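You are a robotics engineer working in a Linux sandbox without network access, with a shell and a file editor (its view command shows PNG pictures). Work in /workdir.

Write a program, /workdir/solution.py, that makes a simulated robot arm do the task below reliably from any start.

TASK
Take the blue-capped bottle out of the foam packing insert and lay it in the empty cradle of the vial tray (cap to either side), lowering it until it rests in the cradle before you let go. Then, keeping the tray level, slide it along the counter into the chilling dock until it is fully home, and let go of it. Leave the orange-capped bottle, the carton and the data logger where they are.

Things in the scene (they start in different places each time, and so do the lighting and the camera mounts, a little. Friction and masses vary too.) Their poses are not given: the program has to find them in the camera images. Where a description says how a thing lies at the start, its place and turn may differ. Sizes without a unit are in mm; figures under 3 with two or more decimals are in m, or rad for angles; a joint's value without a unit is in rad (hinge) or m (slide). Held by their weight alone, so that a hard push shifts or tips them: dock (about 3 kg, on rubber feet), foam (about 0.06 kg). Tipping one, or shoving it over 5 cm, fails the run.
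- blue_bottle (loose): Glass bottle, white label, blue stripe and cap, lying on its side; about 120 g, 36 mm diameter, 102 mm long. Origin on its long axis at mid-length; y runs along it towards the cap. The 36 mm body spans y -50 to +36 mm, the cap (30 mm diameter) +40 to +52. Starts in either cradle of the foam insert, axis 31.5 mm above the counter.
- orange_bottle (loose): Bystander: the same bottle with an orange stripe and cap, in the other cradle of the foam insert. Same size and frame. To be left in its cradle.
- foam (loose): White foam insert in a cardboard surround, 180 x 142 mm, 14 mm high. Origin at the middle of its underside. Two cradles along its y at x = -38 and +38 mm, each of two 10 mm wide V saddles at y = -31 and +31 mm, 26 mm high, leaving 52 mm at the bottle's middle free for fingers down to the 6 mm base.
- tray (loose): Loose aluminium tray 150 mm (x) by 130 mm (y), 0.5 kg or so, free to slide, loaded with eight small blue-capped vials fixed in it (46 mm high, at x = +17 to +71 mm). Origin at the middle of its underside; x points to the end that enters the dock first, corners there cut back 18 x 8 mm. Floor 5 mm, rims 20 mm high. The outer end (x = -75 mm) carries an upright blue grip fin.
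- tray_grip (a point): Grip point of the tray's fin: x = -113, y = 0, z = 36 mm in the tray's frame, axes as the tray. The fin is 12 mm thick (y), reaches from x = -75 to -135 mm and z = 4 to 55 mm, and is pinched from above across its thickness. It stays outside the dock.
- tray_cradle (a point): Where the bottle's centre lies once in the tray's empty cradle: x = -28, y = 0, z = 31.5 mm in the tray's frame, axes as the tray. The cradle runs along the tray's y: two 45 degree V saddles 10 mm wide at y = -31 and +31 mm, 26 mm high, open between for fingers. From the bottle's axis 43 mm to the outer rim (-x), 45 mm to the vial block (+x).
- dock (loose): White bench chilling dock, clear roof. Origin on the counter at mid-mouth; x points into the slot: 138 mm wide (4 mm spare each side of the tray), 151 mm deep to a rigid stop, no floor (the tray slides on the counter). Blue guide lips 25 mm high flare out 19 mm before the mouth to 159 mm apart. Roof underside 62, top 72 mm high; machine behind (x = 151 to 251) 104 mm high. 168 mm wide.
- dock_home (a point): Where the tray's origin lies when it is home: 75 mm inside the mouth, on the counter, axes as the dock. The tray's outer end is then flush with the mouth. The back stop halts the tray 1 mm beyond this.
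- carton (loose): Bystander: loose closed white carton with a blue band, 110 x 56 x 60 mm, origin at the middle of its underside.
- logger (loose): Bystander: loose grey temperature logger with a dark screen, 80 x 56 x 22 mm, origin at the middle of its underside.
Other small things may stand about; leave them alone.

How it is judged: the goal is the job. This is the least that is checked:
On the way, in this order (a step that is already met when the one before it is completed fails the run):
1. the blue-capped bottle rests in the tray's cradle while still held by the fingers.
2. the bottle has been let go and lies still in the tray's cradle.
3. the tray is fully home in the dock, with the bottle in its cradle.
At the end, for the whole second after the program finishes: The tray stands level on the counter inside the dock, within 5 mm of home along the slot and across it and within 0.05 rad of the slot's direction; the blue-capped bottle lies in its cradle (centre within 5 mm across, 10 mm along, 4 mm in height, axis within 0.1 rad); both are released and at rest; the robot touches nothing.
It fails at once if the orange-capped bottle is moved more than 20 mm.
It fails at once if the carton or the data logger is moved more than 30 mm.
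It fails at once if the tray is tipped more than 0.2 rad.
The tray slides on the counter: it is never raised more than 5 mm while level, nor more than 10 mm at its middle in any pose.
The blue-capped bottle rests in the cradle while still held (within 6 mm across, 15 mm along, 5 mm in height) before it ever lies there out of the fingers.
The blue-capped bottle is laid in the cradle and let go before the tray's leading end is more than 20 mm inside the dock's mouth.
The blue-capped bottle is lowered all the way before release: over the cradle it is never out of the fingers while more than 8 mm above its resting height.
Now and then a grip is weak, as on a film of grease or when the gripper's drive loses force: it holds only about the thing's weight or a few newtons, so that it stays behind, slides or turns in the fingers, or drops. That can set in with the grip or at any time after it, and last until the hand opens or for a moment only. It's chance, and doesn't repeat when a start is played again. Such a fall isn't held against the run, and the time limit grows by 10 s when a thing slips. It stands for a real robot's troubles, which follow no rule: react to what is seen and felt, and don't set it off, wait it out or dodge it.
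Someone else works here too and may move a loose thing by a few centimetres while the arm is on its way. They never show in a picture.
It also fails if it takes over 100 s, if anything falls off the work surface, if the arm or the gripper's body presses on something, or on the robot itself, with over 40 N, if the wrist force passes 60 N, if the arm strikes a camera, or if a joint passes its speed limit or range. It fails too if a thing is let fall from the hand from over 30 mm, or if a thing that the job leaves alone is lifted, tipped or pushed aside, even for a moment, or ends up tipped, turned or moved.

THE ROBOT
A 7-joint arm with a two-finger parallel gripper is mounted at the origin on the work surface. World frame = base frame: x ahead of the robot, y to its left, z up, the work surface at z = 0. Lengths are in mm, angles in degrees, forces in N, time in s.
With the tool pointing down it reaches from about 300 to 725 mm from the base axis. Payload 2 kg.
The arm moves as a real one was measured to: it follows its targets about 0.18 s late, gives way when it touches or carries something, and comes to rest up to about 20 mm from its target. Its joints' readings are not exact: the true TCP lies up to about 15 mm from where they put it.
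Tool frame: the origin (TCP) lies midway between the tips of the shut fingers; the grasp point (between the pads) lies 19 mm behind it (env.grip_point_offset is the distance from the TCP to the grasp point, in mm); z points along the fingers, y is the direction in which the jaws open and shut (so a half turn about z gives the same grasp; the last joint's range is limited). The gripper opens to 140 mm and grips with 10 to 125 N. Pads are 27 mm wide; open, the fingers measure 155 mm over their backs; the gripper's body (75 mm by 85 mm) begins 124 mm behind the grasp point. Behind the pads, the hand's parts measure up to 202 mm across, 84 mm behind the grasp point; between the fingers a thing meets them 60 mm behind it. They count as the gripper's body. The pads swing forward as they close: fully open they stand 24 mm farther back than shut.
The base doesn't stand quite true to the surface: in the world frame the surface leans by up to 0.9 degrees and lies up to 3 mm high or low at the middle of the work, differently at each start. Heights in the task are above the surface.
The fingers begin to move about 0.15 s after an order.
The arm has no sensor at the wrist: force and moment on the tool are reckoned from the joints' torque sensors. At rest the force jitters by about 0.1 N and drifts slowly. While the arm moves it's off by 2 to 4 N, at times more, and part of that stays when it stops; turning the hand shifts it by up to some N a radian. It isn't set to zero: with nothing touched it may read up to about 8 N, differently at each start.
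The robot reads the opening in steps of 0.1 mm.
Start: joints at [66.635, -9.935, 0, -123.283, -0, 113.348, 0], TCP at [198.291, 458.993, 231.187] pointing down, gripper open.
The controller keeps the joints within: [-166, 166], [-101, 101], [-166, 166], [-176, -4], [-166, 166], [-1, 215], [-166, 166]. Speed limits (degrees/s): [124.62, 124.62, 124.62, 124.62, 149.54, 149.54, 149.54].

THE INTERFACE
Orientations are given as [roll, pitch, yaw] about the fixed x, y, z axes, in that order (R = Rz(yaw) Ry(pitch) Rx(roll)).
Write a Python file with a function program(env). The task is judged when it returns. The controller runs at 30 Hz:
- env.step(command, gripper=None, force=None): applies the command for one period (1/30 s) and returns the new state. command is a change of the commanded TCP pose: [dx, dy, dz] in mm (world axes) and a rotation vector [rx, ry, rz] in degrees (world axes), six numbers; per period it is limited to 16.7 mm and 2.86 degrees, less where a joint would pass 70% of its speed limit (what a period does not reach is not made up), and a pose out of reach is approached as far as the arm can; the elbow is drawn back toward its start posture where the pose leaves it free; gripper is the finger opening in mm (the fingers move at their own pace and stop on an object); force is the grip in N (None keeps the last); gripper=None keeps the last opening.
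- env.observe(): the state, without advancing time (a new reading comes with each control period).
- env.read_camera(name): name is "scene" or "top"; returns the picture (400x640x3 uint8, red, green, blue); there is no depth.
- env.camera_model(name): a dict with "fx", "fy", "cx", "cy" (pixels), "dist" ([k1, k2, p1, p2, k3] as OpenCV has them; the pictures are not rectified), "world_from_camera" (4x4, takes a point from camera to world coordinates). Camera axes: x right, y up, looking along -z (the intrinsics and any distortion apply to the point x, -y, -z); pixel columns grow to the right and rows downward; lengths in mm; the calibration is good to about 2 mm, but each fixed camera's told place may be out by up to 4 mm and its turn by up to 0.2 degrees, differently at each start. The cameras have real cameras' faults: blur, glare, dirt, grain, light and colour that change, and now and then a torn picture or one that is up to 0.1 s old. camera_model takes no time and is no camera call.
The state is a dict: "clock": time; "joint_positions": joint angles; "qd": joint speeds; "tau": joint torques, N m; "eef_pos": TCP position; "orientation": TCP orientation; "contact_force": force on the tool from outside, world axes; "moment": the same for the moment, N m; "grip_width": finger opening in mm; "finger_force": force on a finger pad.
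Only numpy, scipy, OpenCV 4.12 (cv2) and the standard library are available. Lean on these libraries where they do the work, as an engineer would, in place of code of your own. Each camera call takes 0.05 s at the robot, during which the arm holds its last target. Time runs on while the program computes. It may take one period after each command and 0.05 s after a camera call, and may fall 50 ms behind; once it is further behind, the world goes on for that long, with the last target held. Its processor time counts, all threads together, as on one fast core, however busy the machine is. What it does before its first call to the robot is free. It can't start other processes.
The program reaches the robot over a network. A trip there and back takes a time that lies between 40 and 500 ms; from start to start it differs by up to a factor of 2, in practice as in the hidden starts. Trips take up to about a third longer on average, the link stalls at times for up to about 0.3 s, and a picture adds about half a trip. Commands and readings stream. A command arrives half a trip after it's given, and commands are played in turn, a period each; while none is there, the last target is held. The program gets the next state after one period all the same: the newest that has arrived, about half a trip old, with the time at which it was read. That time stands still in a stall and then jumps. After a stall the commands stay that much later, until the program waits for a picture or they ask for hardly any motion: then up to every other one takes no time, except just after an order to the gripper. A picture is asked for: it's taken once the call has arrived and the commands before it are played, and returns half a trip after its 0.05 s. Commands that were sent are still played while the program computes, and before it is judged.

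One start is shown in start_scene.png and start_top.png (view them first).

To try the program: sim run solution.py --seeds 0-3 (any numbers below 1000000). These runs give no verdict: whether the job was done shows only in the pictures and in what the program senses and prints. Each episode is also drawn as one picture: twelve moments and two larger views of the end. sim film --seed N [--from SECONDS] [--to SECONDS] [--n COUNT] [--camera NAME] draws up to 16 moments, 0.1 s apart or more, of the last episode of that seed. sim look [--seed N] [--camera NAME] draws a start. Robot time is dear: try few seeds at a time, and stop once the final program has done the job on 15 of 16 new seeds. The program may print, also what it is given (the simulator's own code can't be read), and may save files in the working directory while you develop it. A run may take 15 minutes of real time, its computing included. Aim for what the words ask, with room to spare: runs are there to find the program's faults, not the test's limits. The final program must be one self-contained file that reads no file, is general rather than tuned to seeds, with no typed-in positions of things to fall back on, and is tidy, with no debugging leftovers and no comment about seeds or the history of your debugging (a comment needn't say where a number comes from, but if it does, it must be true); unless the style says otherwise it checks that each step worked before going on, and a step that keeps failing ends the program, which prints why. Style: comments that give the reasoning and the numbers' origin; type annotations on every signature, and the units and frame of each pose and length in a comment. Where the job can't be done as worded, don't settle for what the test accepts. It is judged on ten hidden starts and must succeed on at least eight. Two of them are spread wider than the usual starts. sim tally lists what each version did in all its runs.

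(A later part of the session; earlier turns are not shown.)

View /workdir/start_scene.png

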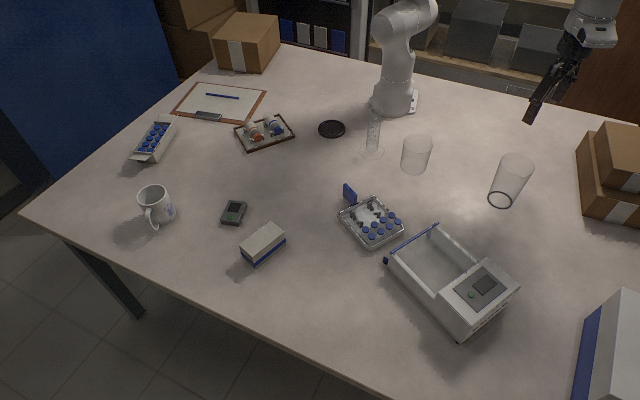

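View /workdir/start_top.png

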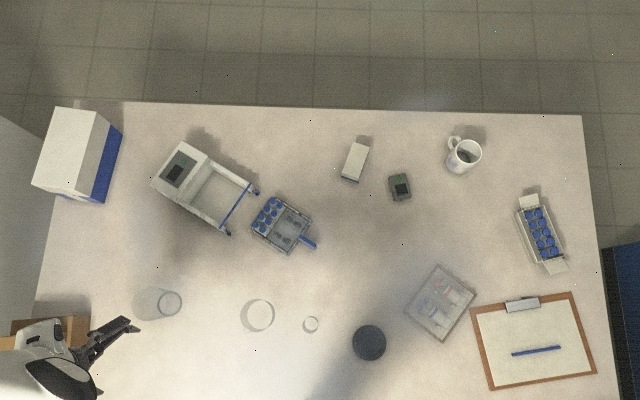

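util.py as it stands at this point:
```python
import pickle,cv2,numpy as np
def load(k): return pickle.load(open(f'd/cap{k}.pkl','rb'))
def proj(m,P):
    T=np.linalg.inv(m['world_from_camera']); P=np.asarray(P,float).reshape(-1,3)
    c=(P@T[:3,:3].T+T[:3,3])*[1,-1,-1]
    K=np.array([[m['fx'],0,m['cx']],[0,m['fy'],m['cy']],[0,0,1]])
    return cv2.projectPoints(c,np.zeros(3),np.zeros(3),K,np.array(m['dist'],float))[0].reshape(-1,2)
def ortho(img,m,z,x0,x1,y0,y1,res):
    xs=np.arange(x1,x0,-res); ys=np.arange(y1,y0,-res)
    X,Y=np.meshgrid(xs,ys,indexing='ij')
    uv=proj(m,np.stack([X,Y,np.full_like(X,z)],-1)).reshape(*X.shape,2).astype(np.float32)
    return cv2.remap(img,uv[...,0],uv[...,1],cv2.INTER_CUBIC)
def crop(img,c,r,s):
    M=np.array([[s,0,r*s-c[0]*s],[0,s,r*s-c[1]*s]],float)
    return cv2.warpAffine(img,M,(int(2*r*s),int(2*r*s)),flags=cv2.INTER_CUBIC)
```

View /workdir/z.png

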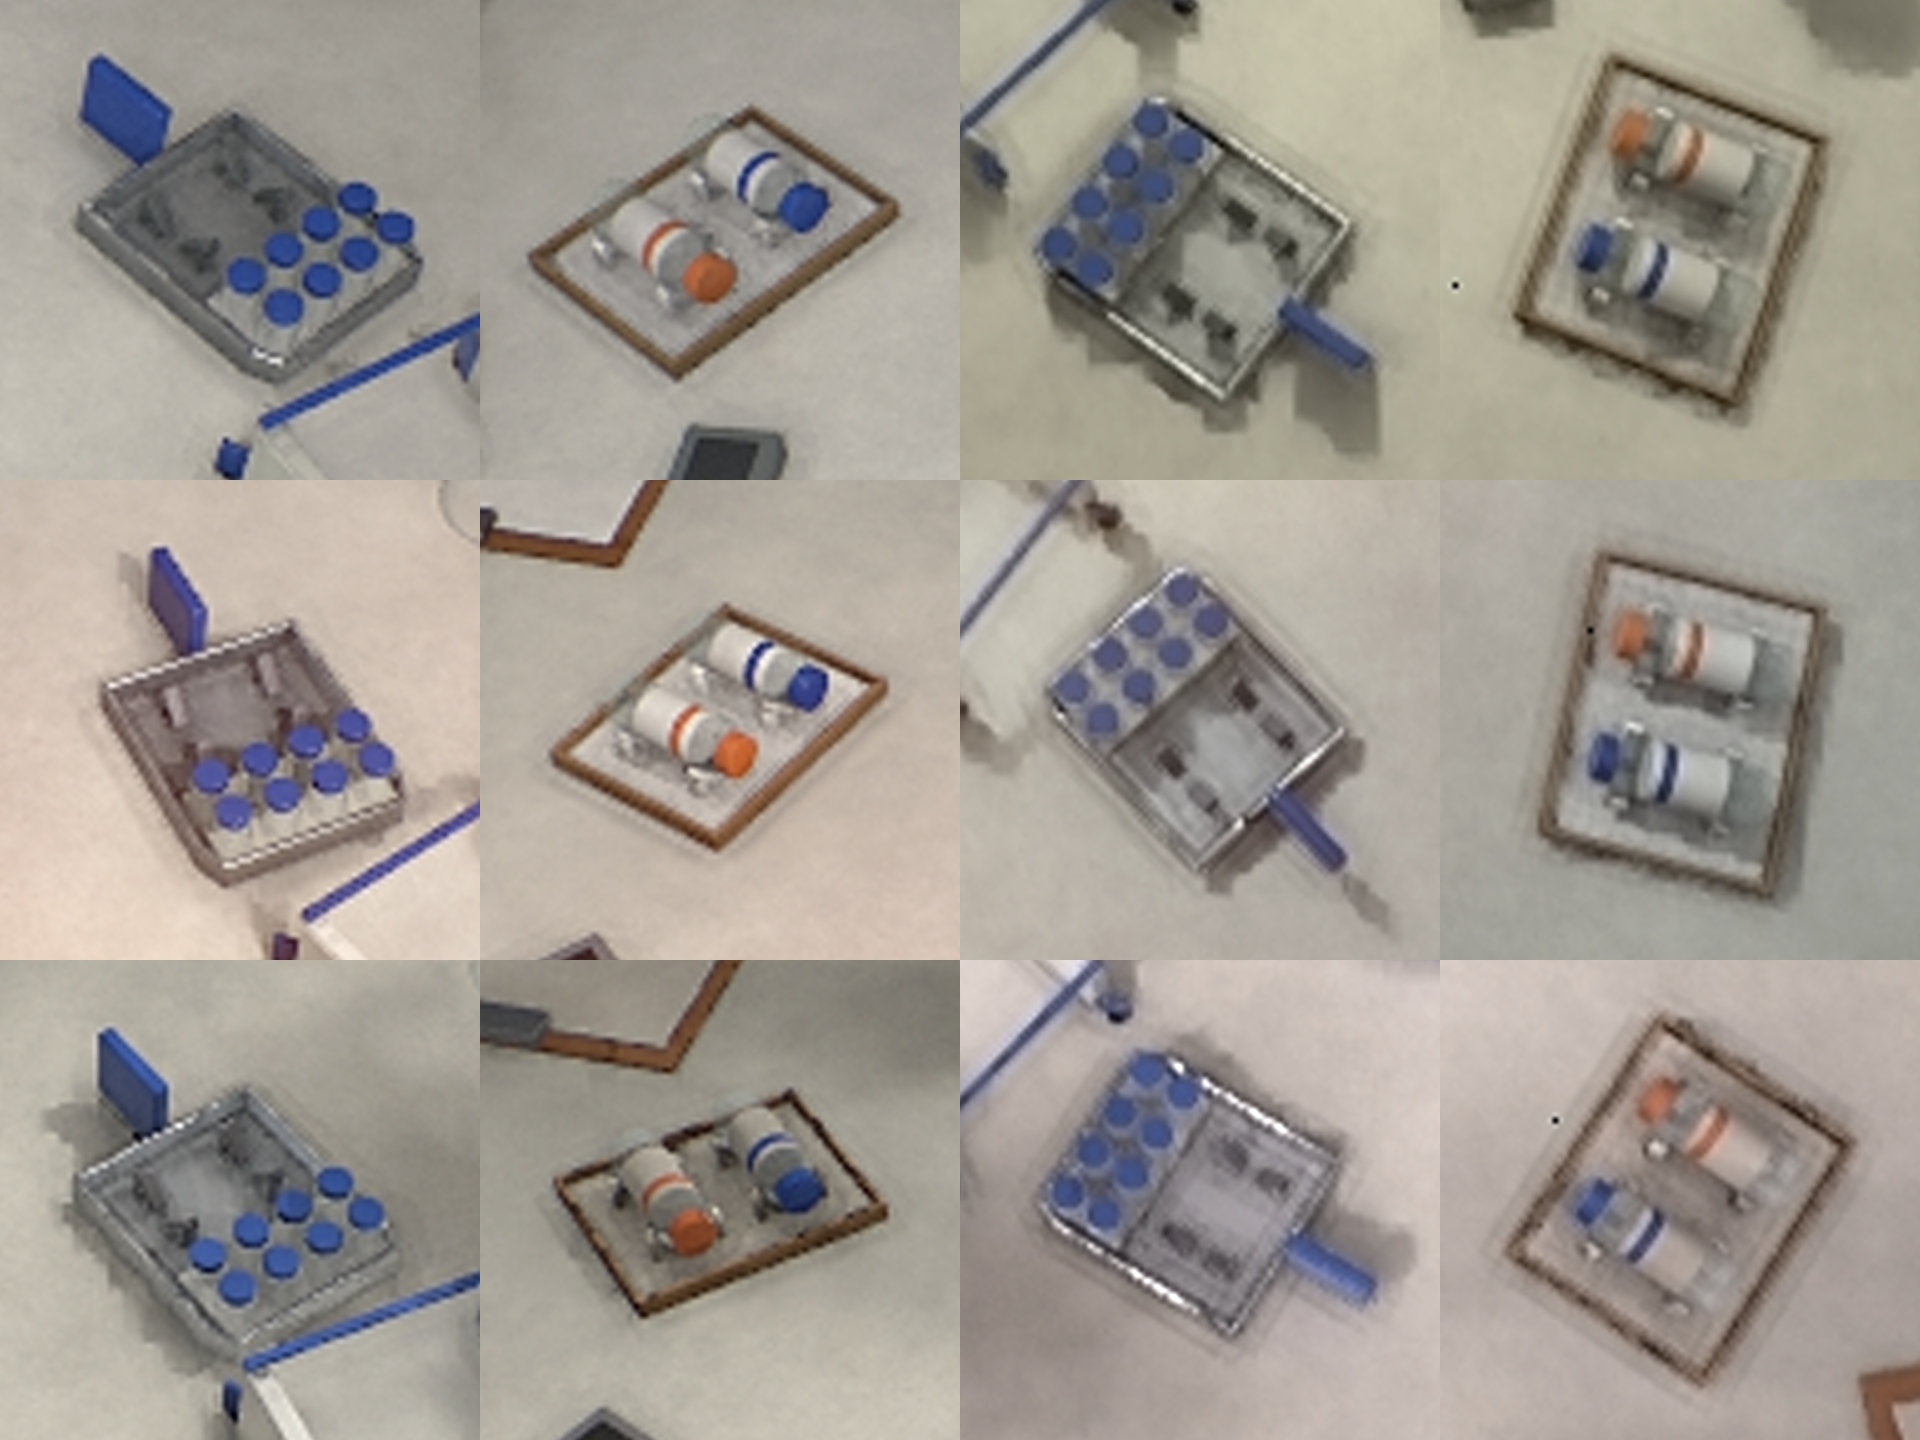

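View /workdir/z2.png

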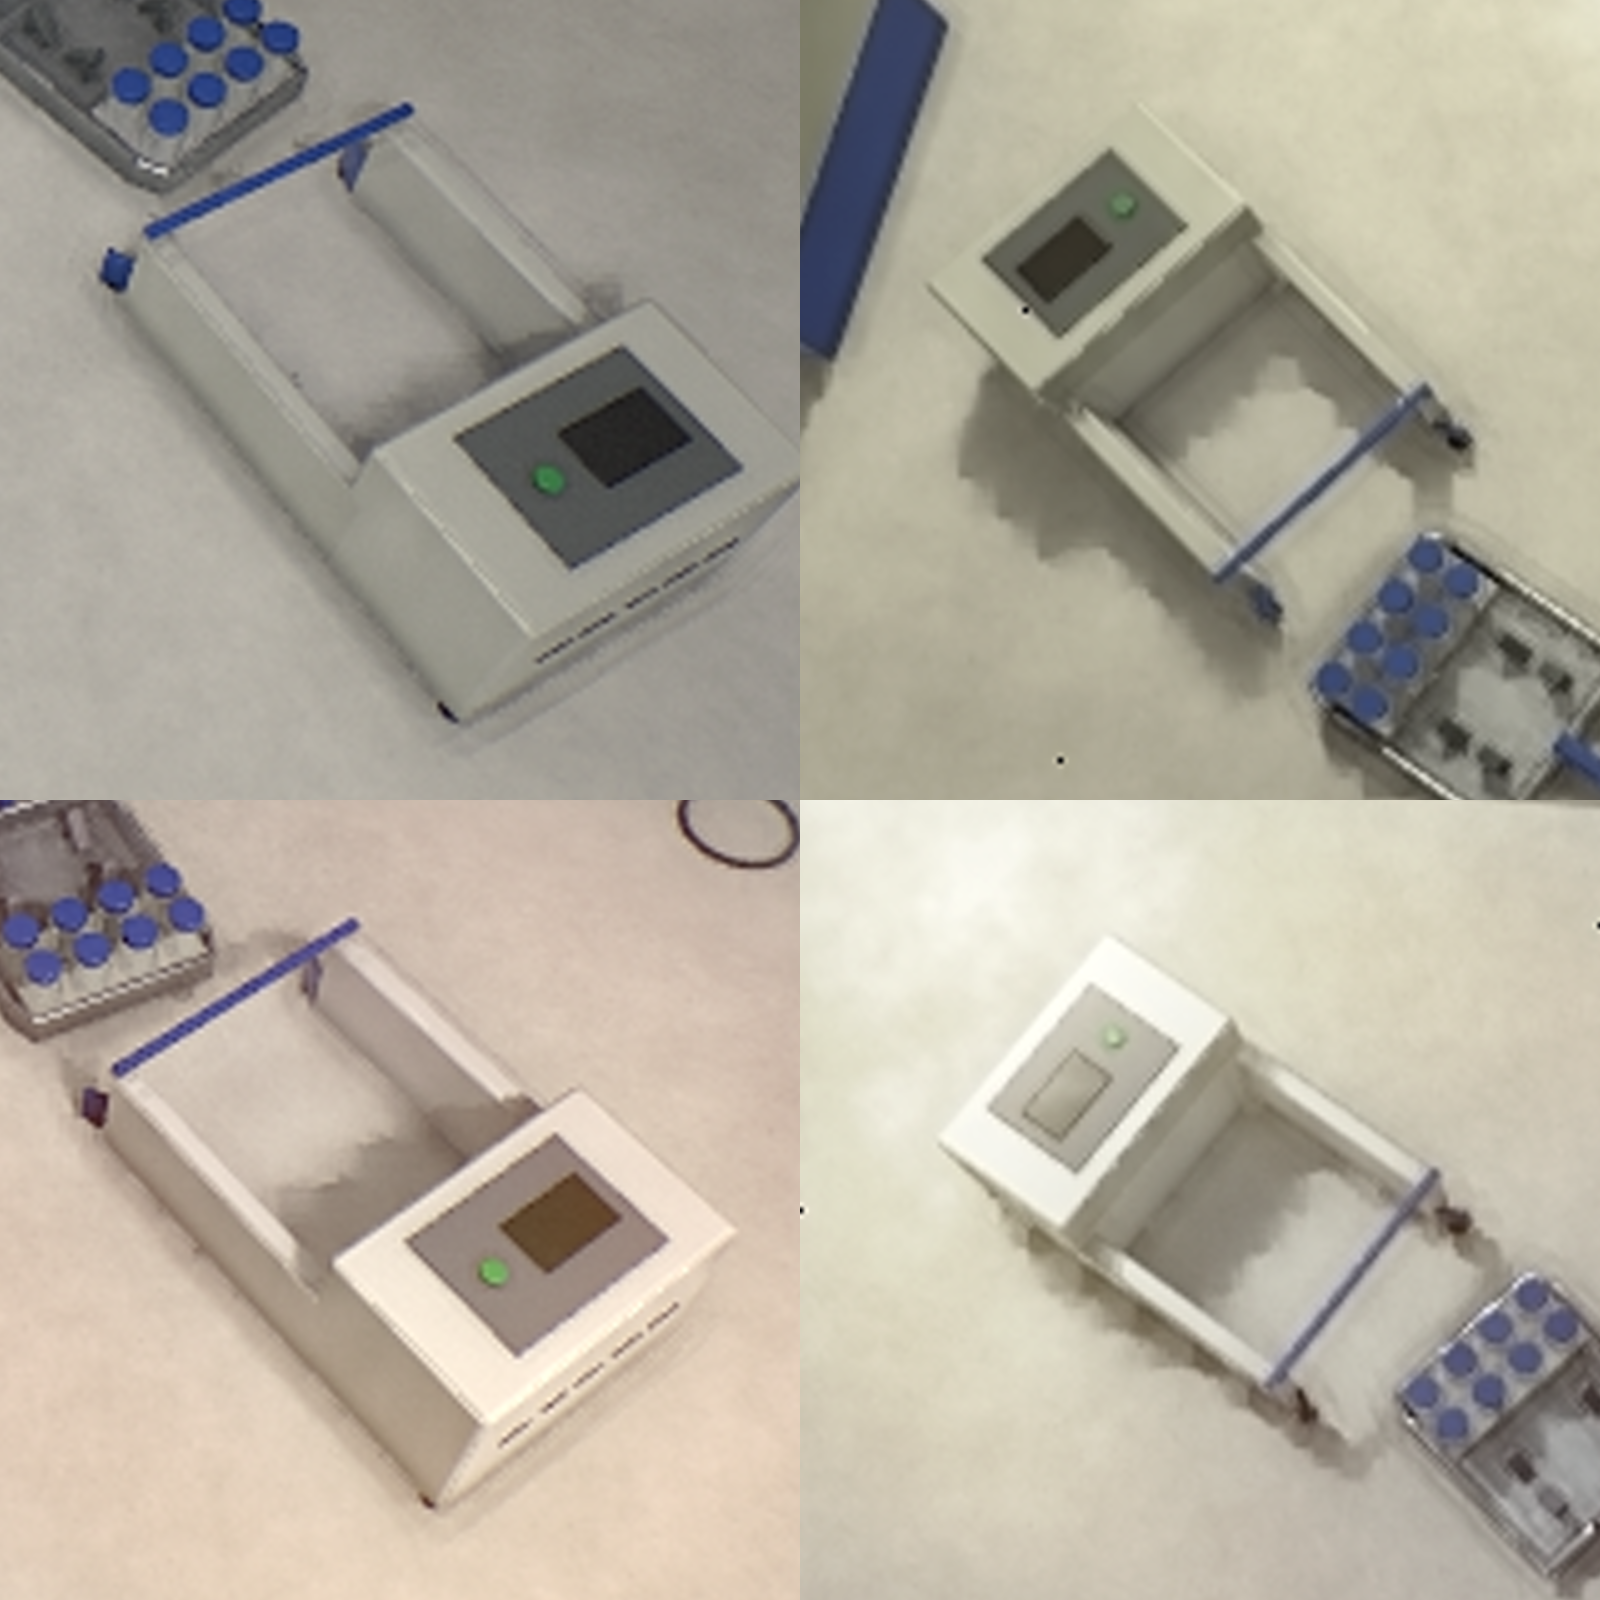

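```bash
cd /workdir; python3 -c "
from util import *
from scipy.optimize import least_squares
for k,uv in ((7,[(447,235),(240,250),(205,215),(311,320),(345,185)]),):
  m=load(k)['top_m']
  for p in uv: print(least_squares(lambda x:proj(m,[x[0],x[1],30])[0]-p,[500,0]).x)
for k in range(12):
  d=load(k); print(d['top_m']['world_from_camera'][:3,3].round(),d['scene_m']['world_from_camera'][:3,3].round(), d['top_m']['fx'], d['scene_m']['fx'])
"
cat > ex1.py <<'E'
import numpy as np, pickle
from scipy.spatial.transform import Rotation as R
def program(env):
    log=[]; pics=[]
    s=env.observe()
    st={'p':s['eef_pos'].copy(),'R':R.from_euler('xyz',s['orientation'],degrees=True),'s':s}
    def step(p,Rn,g=None):
        d=np.r_[p-st['p'],(Rn*st['R'].inv()).as_rotvec(degrees=True)]
        st['s']=env.step(d,gripper=g); st['p']=np.array(p,float); st['R']=Rn
        log.append((st['p'].copy(),Rn.as_quat(),st['s']))
    def move(p,Rn,T,g=None):
        p0=st['p'].copy();R0=st['R'];rv=(Rn*R0.inv()).as_rotvec();n=int(T*30)
        for i in range(1,n+1):
            u=i/n;u=u**3*(10-15*u+6*u*u)
            step(p0+u*(np.array(p)-p0),R.from_rotvec(rv*u)*R0,g)
    def hold(T,g=None):
        for i in range(int(T*30)): step(st['p'],st['R'],g)
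    def snap():
        a=env.read_camera('scene');b=env.read_camera('top');hold(0.1)
        pics.append((a,b,st['s']))
        s=st['s'];print(len(pics)-1,round(s['clock'],1),st['p'].round(1),(s['eef_pos']-st['p']).round(1),(R.from_euler('xyz',s['orientation'],degrees=True)*st['R'].inv()).as_rotvec(degrees=True).round(2),s['contact_force'].round(1),s['grip_width'],s['joint_positions'].round())
    def D(yaw,tilt=0,az=0):
        return R.from_rotvec(np.radians(tilt)*np.array([np.sin(np.radians(az)),-np.cos(np.radians(az)),0]))*R.from_euler('xyz',[180,0,yaw],degrees=True)
    snap()
    move([480,100,240],D(0),2.0,68);hold(.8);snap()
    move([520,-320,200],D(-90),2.5);hold(.8);snap()
    move([520,-320,90],D(-100),1);hold(.8);snap()
    move([520,-320,110],D(-45,30,-30),1.5);hold(.8);snap()
    move([440,-130,110],D(0),1.5);hold(.8);snap()
    move([440,-130,110],D(-90),1.8);hold(.8);snap()
    hold(1,0);snap()
    move([440,-130,30],D(-90),1.0);hold(.8);snap()
    f0=st['s']['contact_force'][2]
    for i in range(200):
        step(st['p']-[0,0,0.4],st['R'])
        if st['s']['contact_force'][2]-f0>12:break
    hold(.8);snap()
    move([440,-130,110],D(-90),1.0)
    move([440,-130,110],D(0,30,0),1.8,68);hold(.8);snap()
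    move([490,170,130],D(-30),1.8);hold(.8);snap()
    for d in ([3,0,0],[3,0,0],[3,0,0],[-3,0,0],[-3,0,0],[-3,0,0],[0,3,0],[0,3,0],[0,-3,0],[0,-3,0],[0,0,3],[0,0,3],[0,0,-3],[0,0,-3]):
        move(st['p']+d,st['R'],0.2);hold(.6)
    move([450,100,100],D(55),1.8,50);hold(.8);snap()
    pickle.dump((log,pics,env.camera_model('scene'),env.camera_model('top')),open('d/ex1.pkl','wb'))
E
sim run ex1.py --seeds 7; python3 -c "
import matplotlib; print(matplotlib.__version__)"
```

```text
[ 555.84517728 -363.34205134]
[449.55632047 254.66354771]
[546.635424   377.66292542]
[268.54864567  20.80802844]
[684.83046025 -43.12624528]
[ 320.   -7. 1215.] [1215.  299.  904.] 396.5 384.2166666666667
[ 320.   14. 1238.] [1227.  286.  854.] 396.5 384.2166666666667
[ 311.   18. 1237.] [1232.  302.  891.] 396.5 384.2166666666667
[ 309.    8. 1233.] [1220.  292.  896.] 396.5 384.2166666666667
[ 316.    3. 1244.] [1239.  324.  882.] 396.5 384.2166666666667
[ 314.    9. 1225.] [1220.  282.  888.] 396.5 384.2166666666667
[ 355.   -4. 1232.] [1225.  297.  888.] 396.5 384.2166666666667
[ 293.  -10. 1217.] [1203.  278.  870.] 396.5 384.2166666666667
[ 342.   24. 1230.] [1251.  306.  857.] 396.5 384.2166666666667
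[ 325.   18. 1240.] [1232.  318.  864.] 396.5 384.2166666666667
[ 353.   -2. 1248.] [1227.  305.  880.] 396.5 384.2166666666667
[ 304.   11. 1240.] [1205.  327.  885.] 396.5 384.2166666666667
seed 7: ran (56.3 s, 0.2 s of it while the program computed)
  peaks (forces smoothed over 0.04 s; joint_speed as a share of its limit): {'wrist_N': 20.33, 'joint_speed': 0.6}
  printed:
    0 0.8 [198.  458.3 229.3] [0. 0. 0.] [ 0. -0. -0.] [ 0.5 -1.  -0. ] 140.046 [  67.  -10.   -0. -123.   -0.  113.   -0.]
    1 4.6 [480. 100. 240.] [ 0.2 -3.  -3.4] [-0.69 -0.82  0.31] [-0.2 -4.1 -1.1] 68.03399999999999 [  27.  -13.  -14. -125.   -4.  113.   15.]
    2 8.8 [ 520. -320.  200.] [ 0.4  1.2 -4.4] [-0.59 -0.36  0.58] [-2.9 -5.9  0.1] 68.03399999999999 [ -18.   10.  -14. -105.    2.  115.   56.]
    3 11.4 [ 520. -320.   90.] [-2.9  3.1 -4.9] [0.23 1.05 0.49] [-2.7 -3.3 -0.3] 68.03399999999999 [ -24.   17.   -8. -111.    2.  127.   67.]
    4 14.8 [ 520. -320.  110.] [ 1.2  2.3 -8. ] [ 0.61  0.99 -0.27] [-2.2 -5.5  1. ] 68.03399999999999 [ -28.    1.   -3. -146.    5.  176.    9.]
    5 18.0 [ 440. -130.  110.] [ 2.7  3.6 -4.3] [ 0.23 -1.08 -1.04] [ 0.9 -4.7 -1.1] 68.03399999999999 [ -20.   -9.    3. -143.    1.  134.  -16.]
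    6 21.5 [ 440. -130.  110.] [ 1.1  2.6 -4.4] [-0.11 -0.7   2.29] [-2.6 -4.5  0.9] 68.03399999999999 [ -22.   -9.    6. -142.    1.  134.   70.]
    7 23.5 [ 440. -130.  110.] [ 1.4  3.5 -4.2] [ 0.12 -0.79  2.2 ] [-2.  -4.2  0.4] 0.0 [ -21.   -9.    4. -142.    1.  134.   71.]
    8 26.1 [ 440. -130.   30.] [-3.8  5.3 -1.6] [0.74 0.81 2.09] [-2.  -5.5  2.6] 0.0 [ -19.    0.    3. -145.    1.  144.   71.]
    9 32.1 [ 440.  -130.   -20.8] [-2.3  4.9 21.4] [0.63 0.6  1.94] [-8.5 -0.9 19.2] -0.0 [ -17.    4.    1. -145.    1.  149.   71.]
    10 36.5 [ 440. -130.  110.] [-3.  -1.5 -6.2] [ 0.07  2.47 -2.64] [-1.1 -6.1  1.2] 68.03399999999999 [   2.  -27.  -29. -171.  -13.  173.  -12.]
    11 40.0 [490. 170. 130.] [ 2.4 -3.8 -3.9] [-1.02  0.01 -0.58] [ 1.  -4.2  1.3] 68.03399999999999 [  12.   -0.    7. -128.   -1.  128.   50.]
    12 54.7 [450. 100. 100.] [-0.6  4.3 -3.6] [-0.88  1.   -2.84] [-1.6 -1.1  1.3] 49.98 [  18.   -6.   -4. -140.   -1.  133.  -38.]
seed 7 drawn, picture: /workdir/pics/film_13_7.png
1 run
Traceback (most recent call last):
  File "<string>", line 2, in <module>
    import matplotlib; print(matplotlib.__version__)
    ^^^^^^^^^^^^^^^^^
ModuleNotFoundError: No module named 'matplotlib'
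```

```bash
cd /workdir; python3 -c "
from util import *
log,pics,ms,mt=pickle.load(open('d/ex1.pkl','rb'))
t=[]
for i,(a,b,s) in enumerate(pics[1:]):
  for im,m,g in ((a,ms,1.6),(b,mt,1)):
    uv=proj(m,s['eef_pos'])[0]; c=proj(m,s['eef_pos']+[0,0,50])[0]
    o=crop(np.clip(im*float(g),0,255).astype(np.uint8),c,60,4)[:,:,::-1].copy()
    q=(uv-c)*4+240; cv2.circle(o,(int(q[0]),int(q[1])),3,(0,0,255),-1); cv2.putText(o,str(i+1),(5,25),0,1,(0,0,255),2)
    t.append(o)
cv2.imwrite('z.png',np.vstack([np.hstack(t[i*4:i*4+4]) for i in range(3)]))
cv2.imwrite('z2.png',np.vstack([np.hstack(t[i*4:i*4+4]) for i in range(3,6)]))
np.set_printoptions(suppress=True,linewidth=200)
for p,q,s in log[::6]:
  if 26<s['clock']<32.5 or 40<s['clock']<52: print(round(s['clock'],2),p.round(1),s['eef_pos'].round(1),s['contact_force'].round(1))
"
```

View /workdir/z.png

View /workdir/z2.png

```text
26.18 [ 440.  -130.    29.6] [ 436.2 -124.7   28.4] [-1.9 -5.4  2.5]
26.38 [ 440.  -130.    27.2] [ 436.2 -124.7   28.4] [-1.9 -5.5  2.6]
26.56 [ 440.  -130.    24.8] [ 436.3 -124.8   28.4] [-1.8 -5.4  2.3]
26.78 [ 440.  -130.    22.4] [ 436.9 -125.    28.5] [-1.1 -5.4  1.6]
26.98 [ 440. -130.   20.] [ 437.3 -125.1   27.2] [-1.7 -5.8  1.3]
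27.18 [ 440.  -130.    17.6] [ 437.3 -125.2   24.6] [-1.7 -5.2  1.5]
27.38 [ 440.  -130.    15.2] [ 437.3 -125.2   22. ] [-1.3 -5.8  0.7]
27.57 [ 440.  -130.    12.8] [ 437.4 -125.2   19.7] [-2.4 -5.7  0.1]
27.78 [ 440.  -130.    10.4] [ 437.4 -125.2   17.3] [-2.1 -6.4  0.8]
27.98 [ 440. -130.    8.] [ 437.4 -125.2   14.9] [-1.8 -6.4  1.1]
28.18 [ 440.  -130.     5.6] [ 437.4 -125.2   12.5] [-3.1 -6.2  2. ]
28.38 [ 440.  -130.     3.2] [ 437.4 -125.2   10.5] [-2.1 -5.3  1.2]
28.57 [ 440.  -130.     0.8] [ 437.4 -125.2    8.1] [-2.7 -4.2  1.7]
28.78 [ 440.  -130.    -1.6] [ 437.4 -125.2    5.6] [-2.9 -3.2 -0. ]
28.98 [ 440. -130.   -4.] [ 437.5 -125.2    3.2] [-2.7 -3.7  0.6]
29.13 [ 440.  -130.    -6.4] [ 437.5 -125.2    1.4] [-1.4 -3.2 -0.5]
29.36 [ 440.  -130.    -8.8] [ 437.6 -125.2    0.8] [-3.7 -2.9  5.2]
29.58 [ 440.  -130.   -11.2] [ 437.6 -125.2    0.8] [-3.6 -2.7  5.5]
29.77 [ 440.  -130.   -13.6] [ 437.6 -125.2    0.8] [-4.5 -2.7  7.7]
29.98 [ 440. -130.  -16.] [ 437.6 -125.2    0.7] [-5.3 -2.3 10. ]
30.17 [ 440.  -130.   -18.4] [ 437.6 -125.2    0.7] [-6.3 -1.9 12.7]
30.37 [ 440.  -130.   -20.8] [ 437.7 -125.2    0.6] [-7.  -1.6 14.8]
30.55 [ 440.  -130.   -20.8] [ 437.7 -125.2    0.6] [-7.7 -1.2 17. ]
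30.77 [ 440.  -130.   -20.8] [ 437.7 -125.2    0.6] [-8.6 -1.1 19.1]
30.98 [ 440.  -130.   -20.8] [ 437.7 -125.1    0.6] [-8.6 -0.8 19. ]
31.18 [ 440.  -130.   -20.8] [ 437.7 -125.2    0.6] [-8.5 -1.  19.2]
32.19 [ 440.  -130.   -19.7] [ 437.7 -125.1    0.6] [-8.5 -0.8 19.1]
32.38 [ 440.  -130.     0.5] [ 437.7 -125.1    0.6] [-8.6 -0.9 19.2]
40.12 [491.5 170.  130. ] [492.4 166.2 126.1] [ 1.1 -4.3  1.3]
40.34 [493. 170. 130.] [492.4 166.2 126.1] [ 1.1 -4.3  1.3]
40.54 [493. 170. 130.] [493.1 166.1 126.6] [ 0.2 -5.2  0.5]
40.73 [493. 170. 130.] [494.5 166.  127.3] [ 0.5 -4.8  0.1]
40.93 [494.5 170.  130. ] [494.7 166.1 127. ] [ 0.5 -4.9 -0. ]
41.14 [496. 170. 130.] [494.6 166.2 127. ] [ 0.4 -5.2  0. ]
41.34 [496. 170. 130.] [495.2 166.2 127.2] [-0.5 -5.1  0.1]
41.53 [496. 170. 130.] [497.2 166.2 127.3] [-1.3 -4.6  0.6]
41.74 [497.5 170.  130. ] [497.6 166.3 126.9] [-1.5 -4.3  0.3]
41.93 [499. 170. 130.] [497.6 166.4 126.9] [-1.1 -4.5  0. ]
42.14 [499. 170. 130.] [498.1 166.4 127.1] [-1.6 -4.8  0.3]
42.32 [499. 170. 130.] [500.  166.4 127.3] [-1.9 -5.6  0.1]
42.54 [497.5 170.  130. ] [500.5 166.5 127. ] [-2.6 -5.5 -0.3]
42.73 [496. 170. 130.] [500.5 166.6 126.9] [-2.5 -5.6 -0.3]
42.94 [496. 170. 130.] [500.2 166.7 126.9] [-2.7 -5.9 -0.4]
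43.13 [496. 170. 130.] [499.7 167.3 126.8] [-2.8 -5.3  0.1]
43.33 [494.5 170.  130. ] [499.7 167.3 126.8] [-3.3 -5.  -0. ]
43.36 [493. 170. 130.] [499.7 167.3 126.8] [-3.2 -4.8  0.2]
43.72 [493. 170. 130.] [499.7 167.2 126.8] [-3.2 -4.6 -0.3]
43.94 [493. 170. 130.] [499.3 167.4 126.7] [-2.9 -5.  -0.7]
44.13 [491.5 170.  130. ] [498.9 167.9 126.7] [-2.4 -4.8 -0.1]
44.34 [490. 170. 130.] [498.9 167.9 126.7] [-2.4 -4.6  0.3]
44.54 [490. 170. 130.] [498.9 167.8 126.7] [-2.2 -4.6  0.1]
44.68 [490. 170. 130.] [498.7 167.9 126.6] [-2.4 -4.7  0.1]
44.94 [490.  171.5 130. ] [498.1 168.6 126.5] [-2.  -5.  -0.3]
45.14 [490. 173. 130.] [498.1 168.5 126.5] [-2.4 -5.2 -0.6]
45.32 [490. 173. 130.] [498.1 168.5 126.5] [-2.  -5.1 -0.7]
45.54 [490. 173. 130.] [497.8 169.4 126.5] [-1.6 -4.8 -1.3]
45.74 [490.  174.5 130. ] [497.1 171.4 126.5] [-0.4 -4.2 -1.8]
45.93 [490. 176. 130.] [497.1 171.4 126.5] [-0.4 -4.6 -1.4]
46.11 [490. 176. 130.] [497.2 171.1 126.5] [-0.8 -4.7 -1.7]
46.34 [490. 176. 130.] [496.6 172.9 126.5] [-0.9 -4.6 -2.3]
46.51 [490.  174.5 130. ] [496.2 174.1 126.5] [-0.6 -5.5 -2. ]
46.74 [490. 173. 130.] [496.2 173.9 126.5] [-1.  -5.7 -2.2]
46.92 [490. 173. 130.] [496.5 173.  126.5] [-1.  -5.3 -2.7]
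47.14 [490. 173. 130.] [497.1 171.4 126.5] [-1.2 -4.6 -2.1]
47.3 [490.  171.5 130. ] [497.1 171.3 126.5] [-1.4 -4.7 -1.5]
47.52 [490. 170. 130.] [497.1 171.4 126.5] [-1.3 -4.6 -1.7]
47.73 [490. 170. 130.] [497.3 170.7 126.5] [-0.3 -4.7 -1.5]
47.92 [490. 170. 130.] [497.9 169.1 126.5] [-1.  -4.1 -1.3]
48.13 [490.  170.  131.5] [497.9 169.  126.5] [-1.6 -3.8 -1. ]
48.31 [490. 170. 133.] [497.9 169.  126.5] [-1.6 -3.7 -1.1]
48.51 [490. 170. 133.] [497.7 168.9 126.5] [-1.7 -3.4 -1.4]
48.74 [490. 170. 133.] [497.4 168.8 126.4] [-1.4 -3.2 -0.9]
48.94 [490.  170.  134.5] [497.4 168.8 126.4] [-1.2 -3.4 -0.8]
49.11 [490. 170. 136.] [497.4 168.8 126.4] [-1.4 -3.3 -0.8]
49.34 [490. 170. 136.] [496.9 168.6 126.9] [-1.  -3.3 -0.3]
49.54 [490. 170. 136.] [496.7 168.5 128.4] [-0.2 -3.9 -1. ]
49.7 [490.  170.  134.5] [496.7 168.5 128.7] [-0.2 -3.5 -0.7]
49.94 [490. 170. 133.] [496.6 168.5 128.7] [ 0.1 -3.5 -0.4]
50.11 [490. 170. 133.] [496.6 168.5 128.7] [-0.  -3.6 -0.6]
50.33 [490. 170. 133.] [496.6 168.5 128.7] [-0.  -3.7 -0.5]
50.53 [490.  170.  131.5] [496.6 168.5 128.7] [-0.1 -3.6 -0.4]
50.71 [490. 170. 130.] [496.6 168.5 128.7] [-0.2 -3.6 -0.3]
50.94 [490. 170. 130.] [496.6 168.4 128.7] [ 0.2 -3.7 -0.3]
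51.12 [490. 170. 130.] [495.9 168.2 128.1] [ 0.3 -3.7  0.1]
51.34 [489.9 169.9 130. ] [495.7 168.1 127.9] [ 0.2 -3.9  0.4]
51.51 [488.6 167.5 128.9] [495.7 168.1 127.9] [ 0.1 -3.8  0.5]
51.74 [484.6 160.6 126. ] [495.6 168.2 127.8] [ 0.2 -3.6  0.7]
51.92 [478.1 149.1 121. ] [494.3 167.5 126.6] [ 0.7 -5.4  0.6]
```

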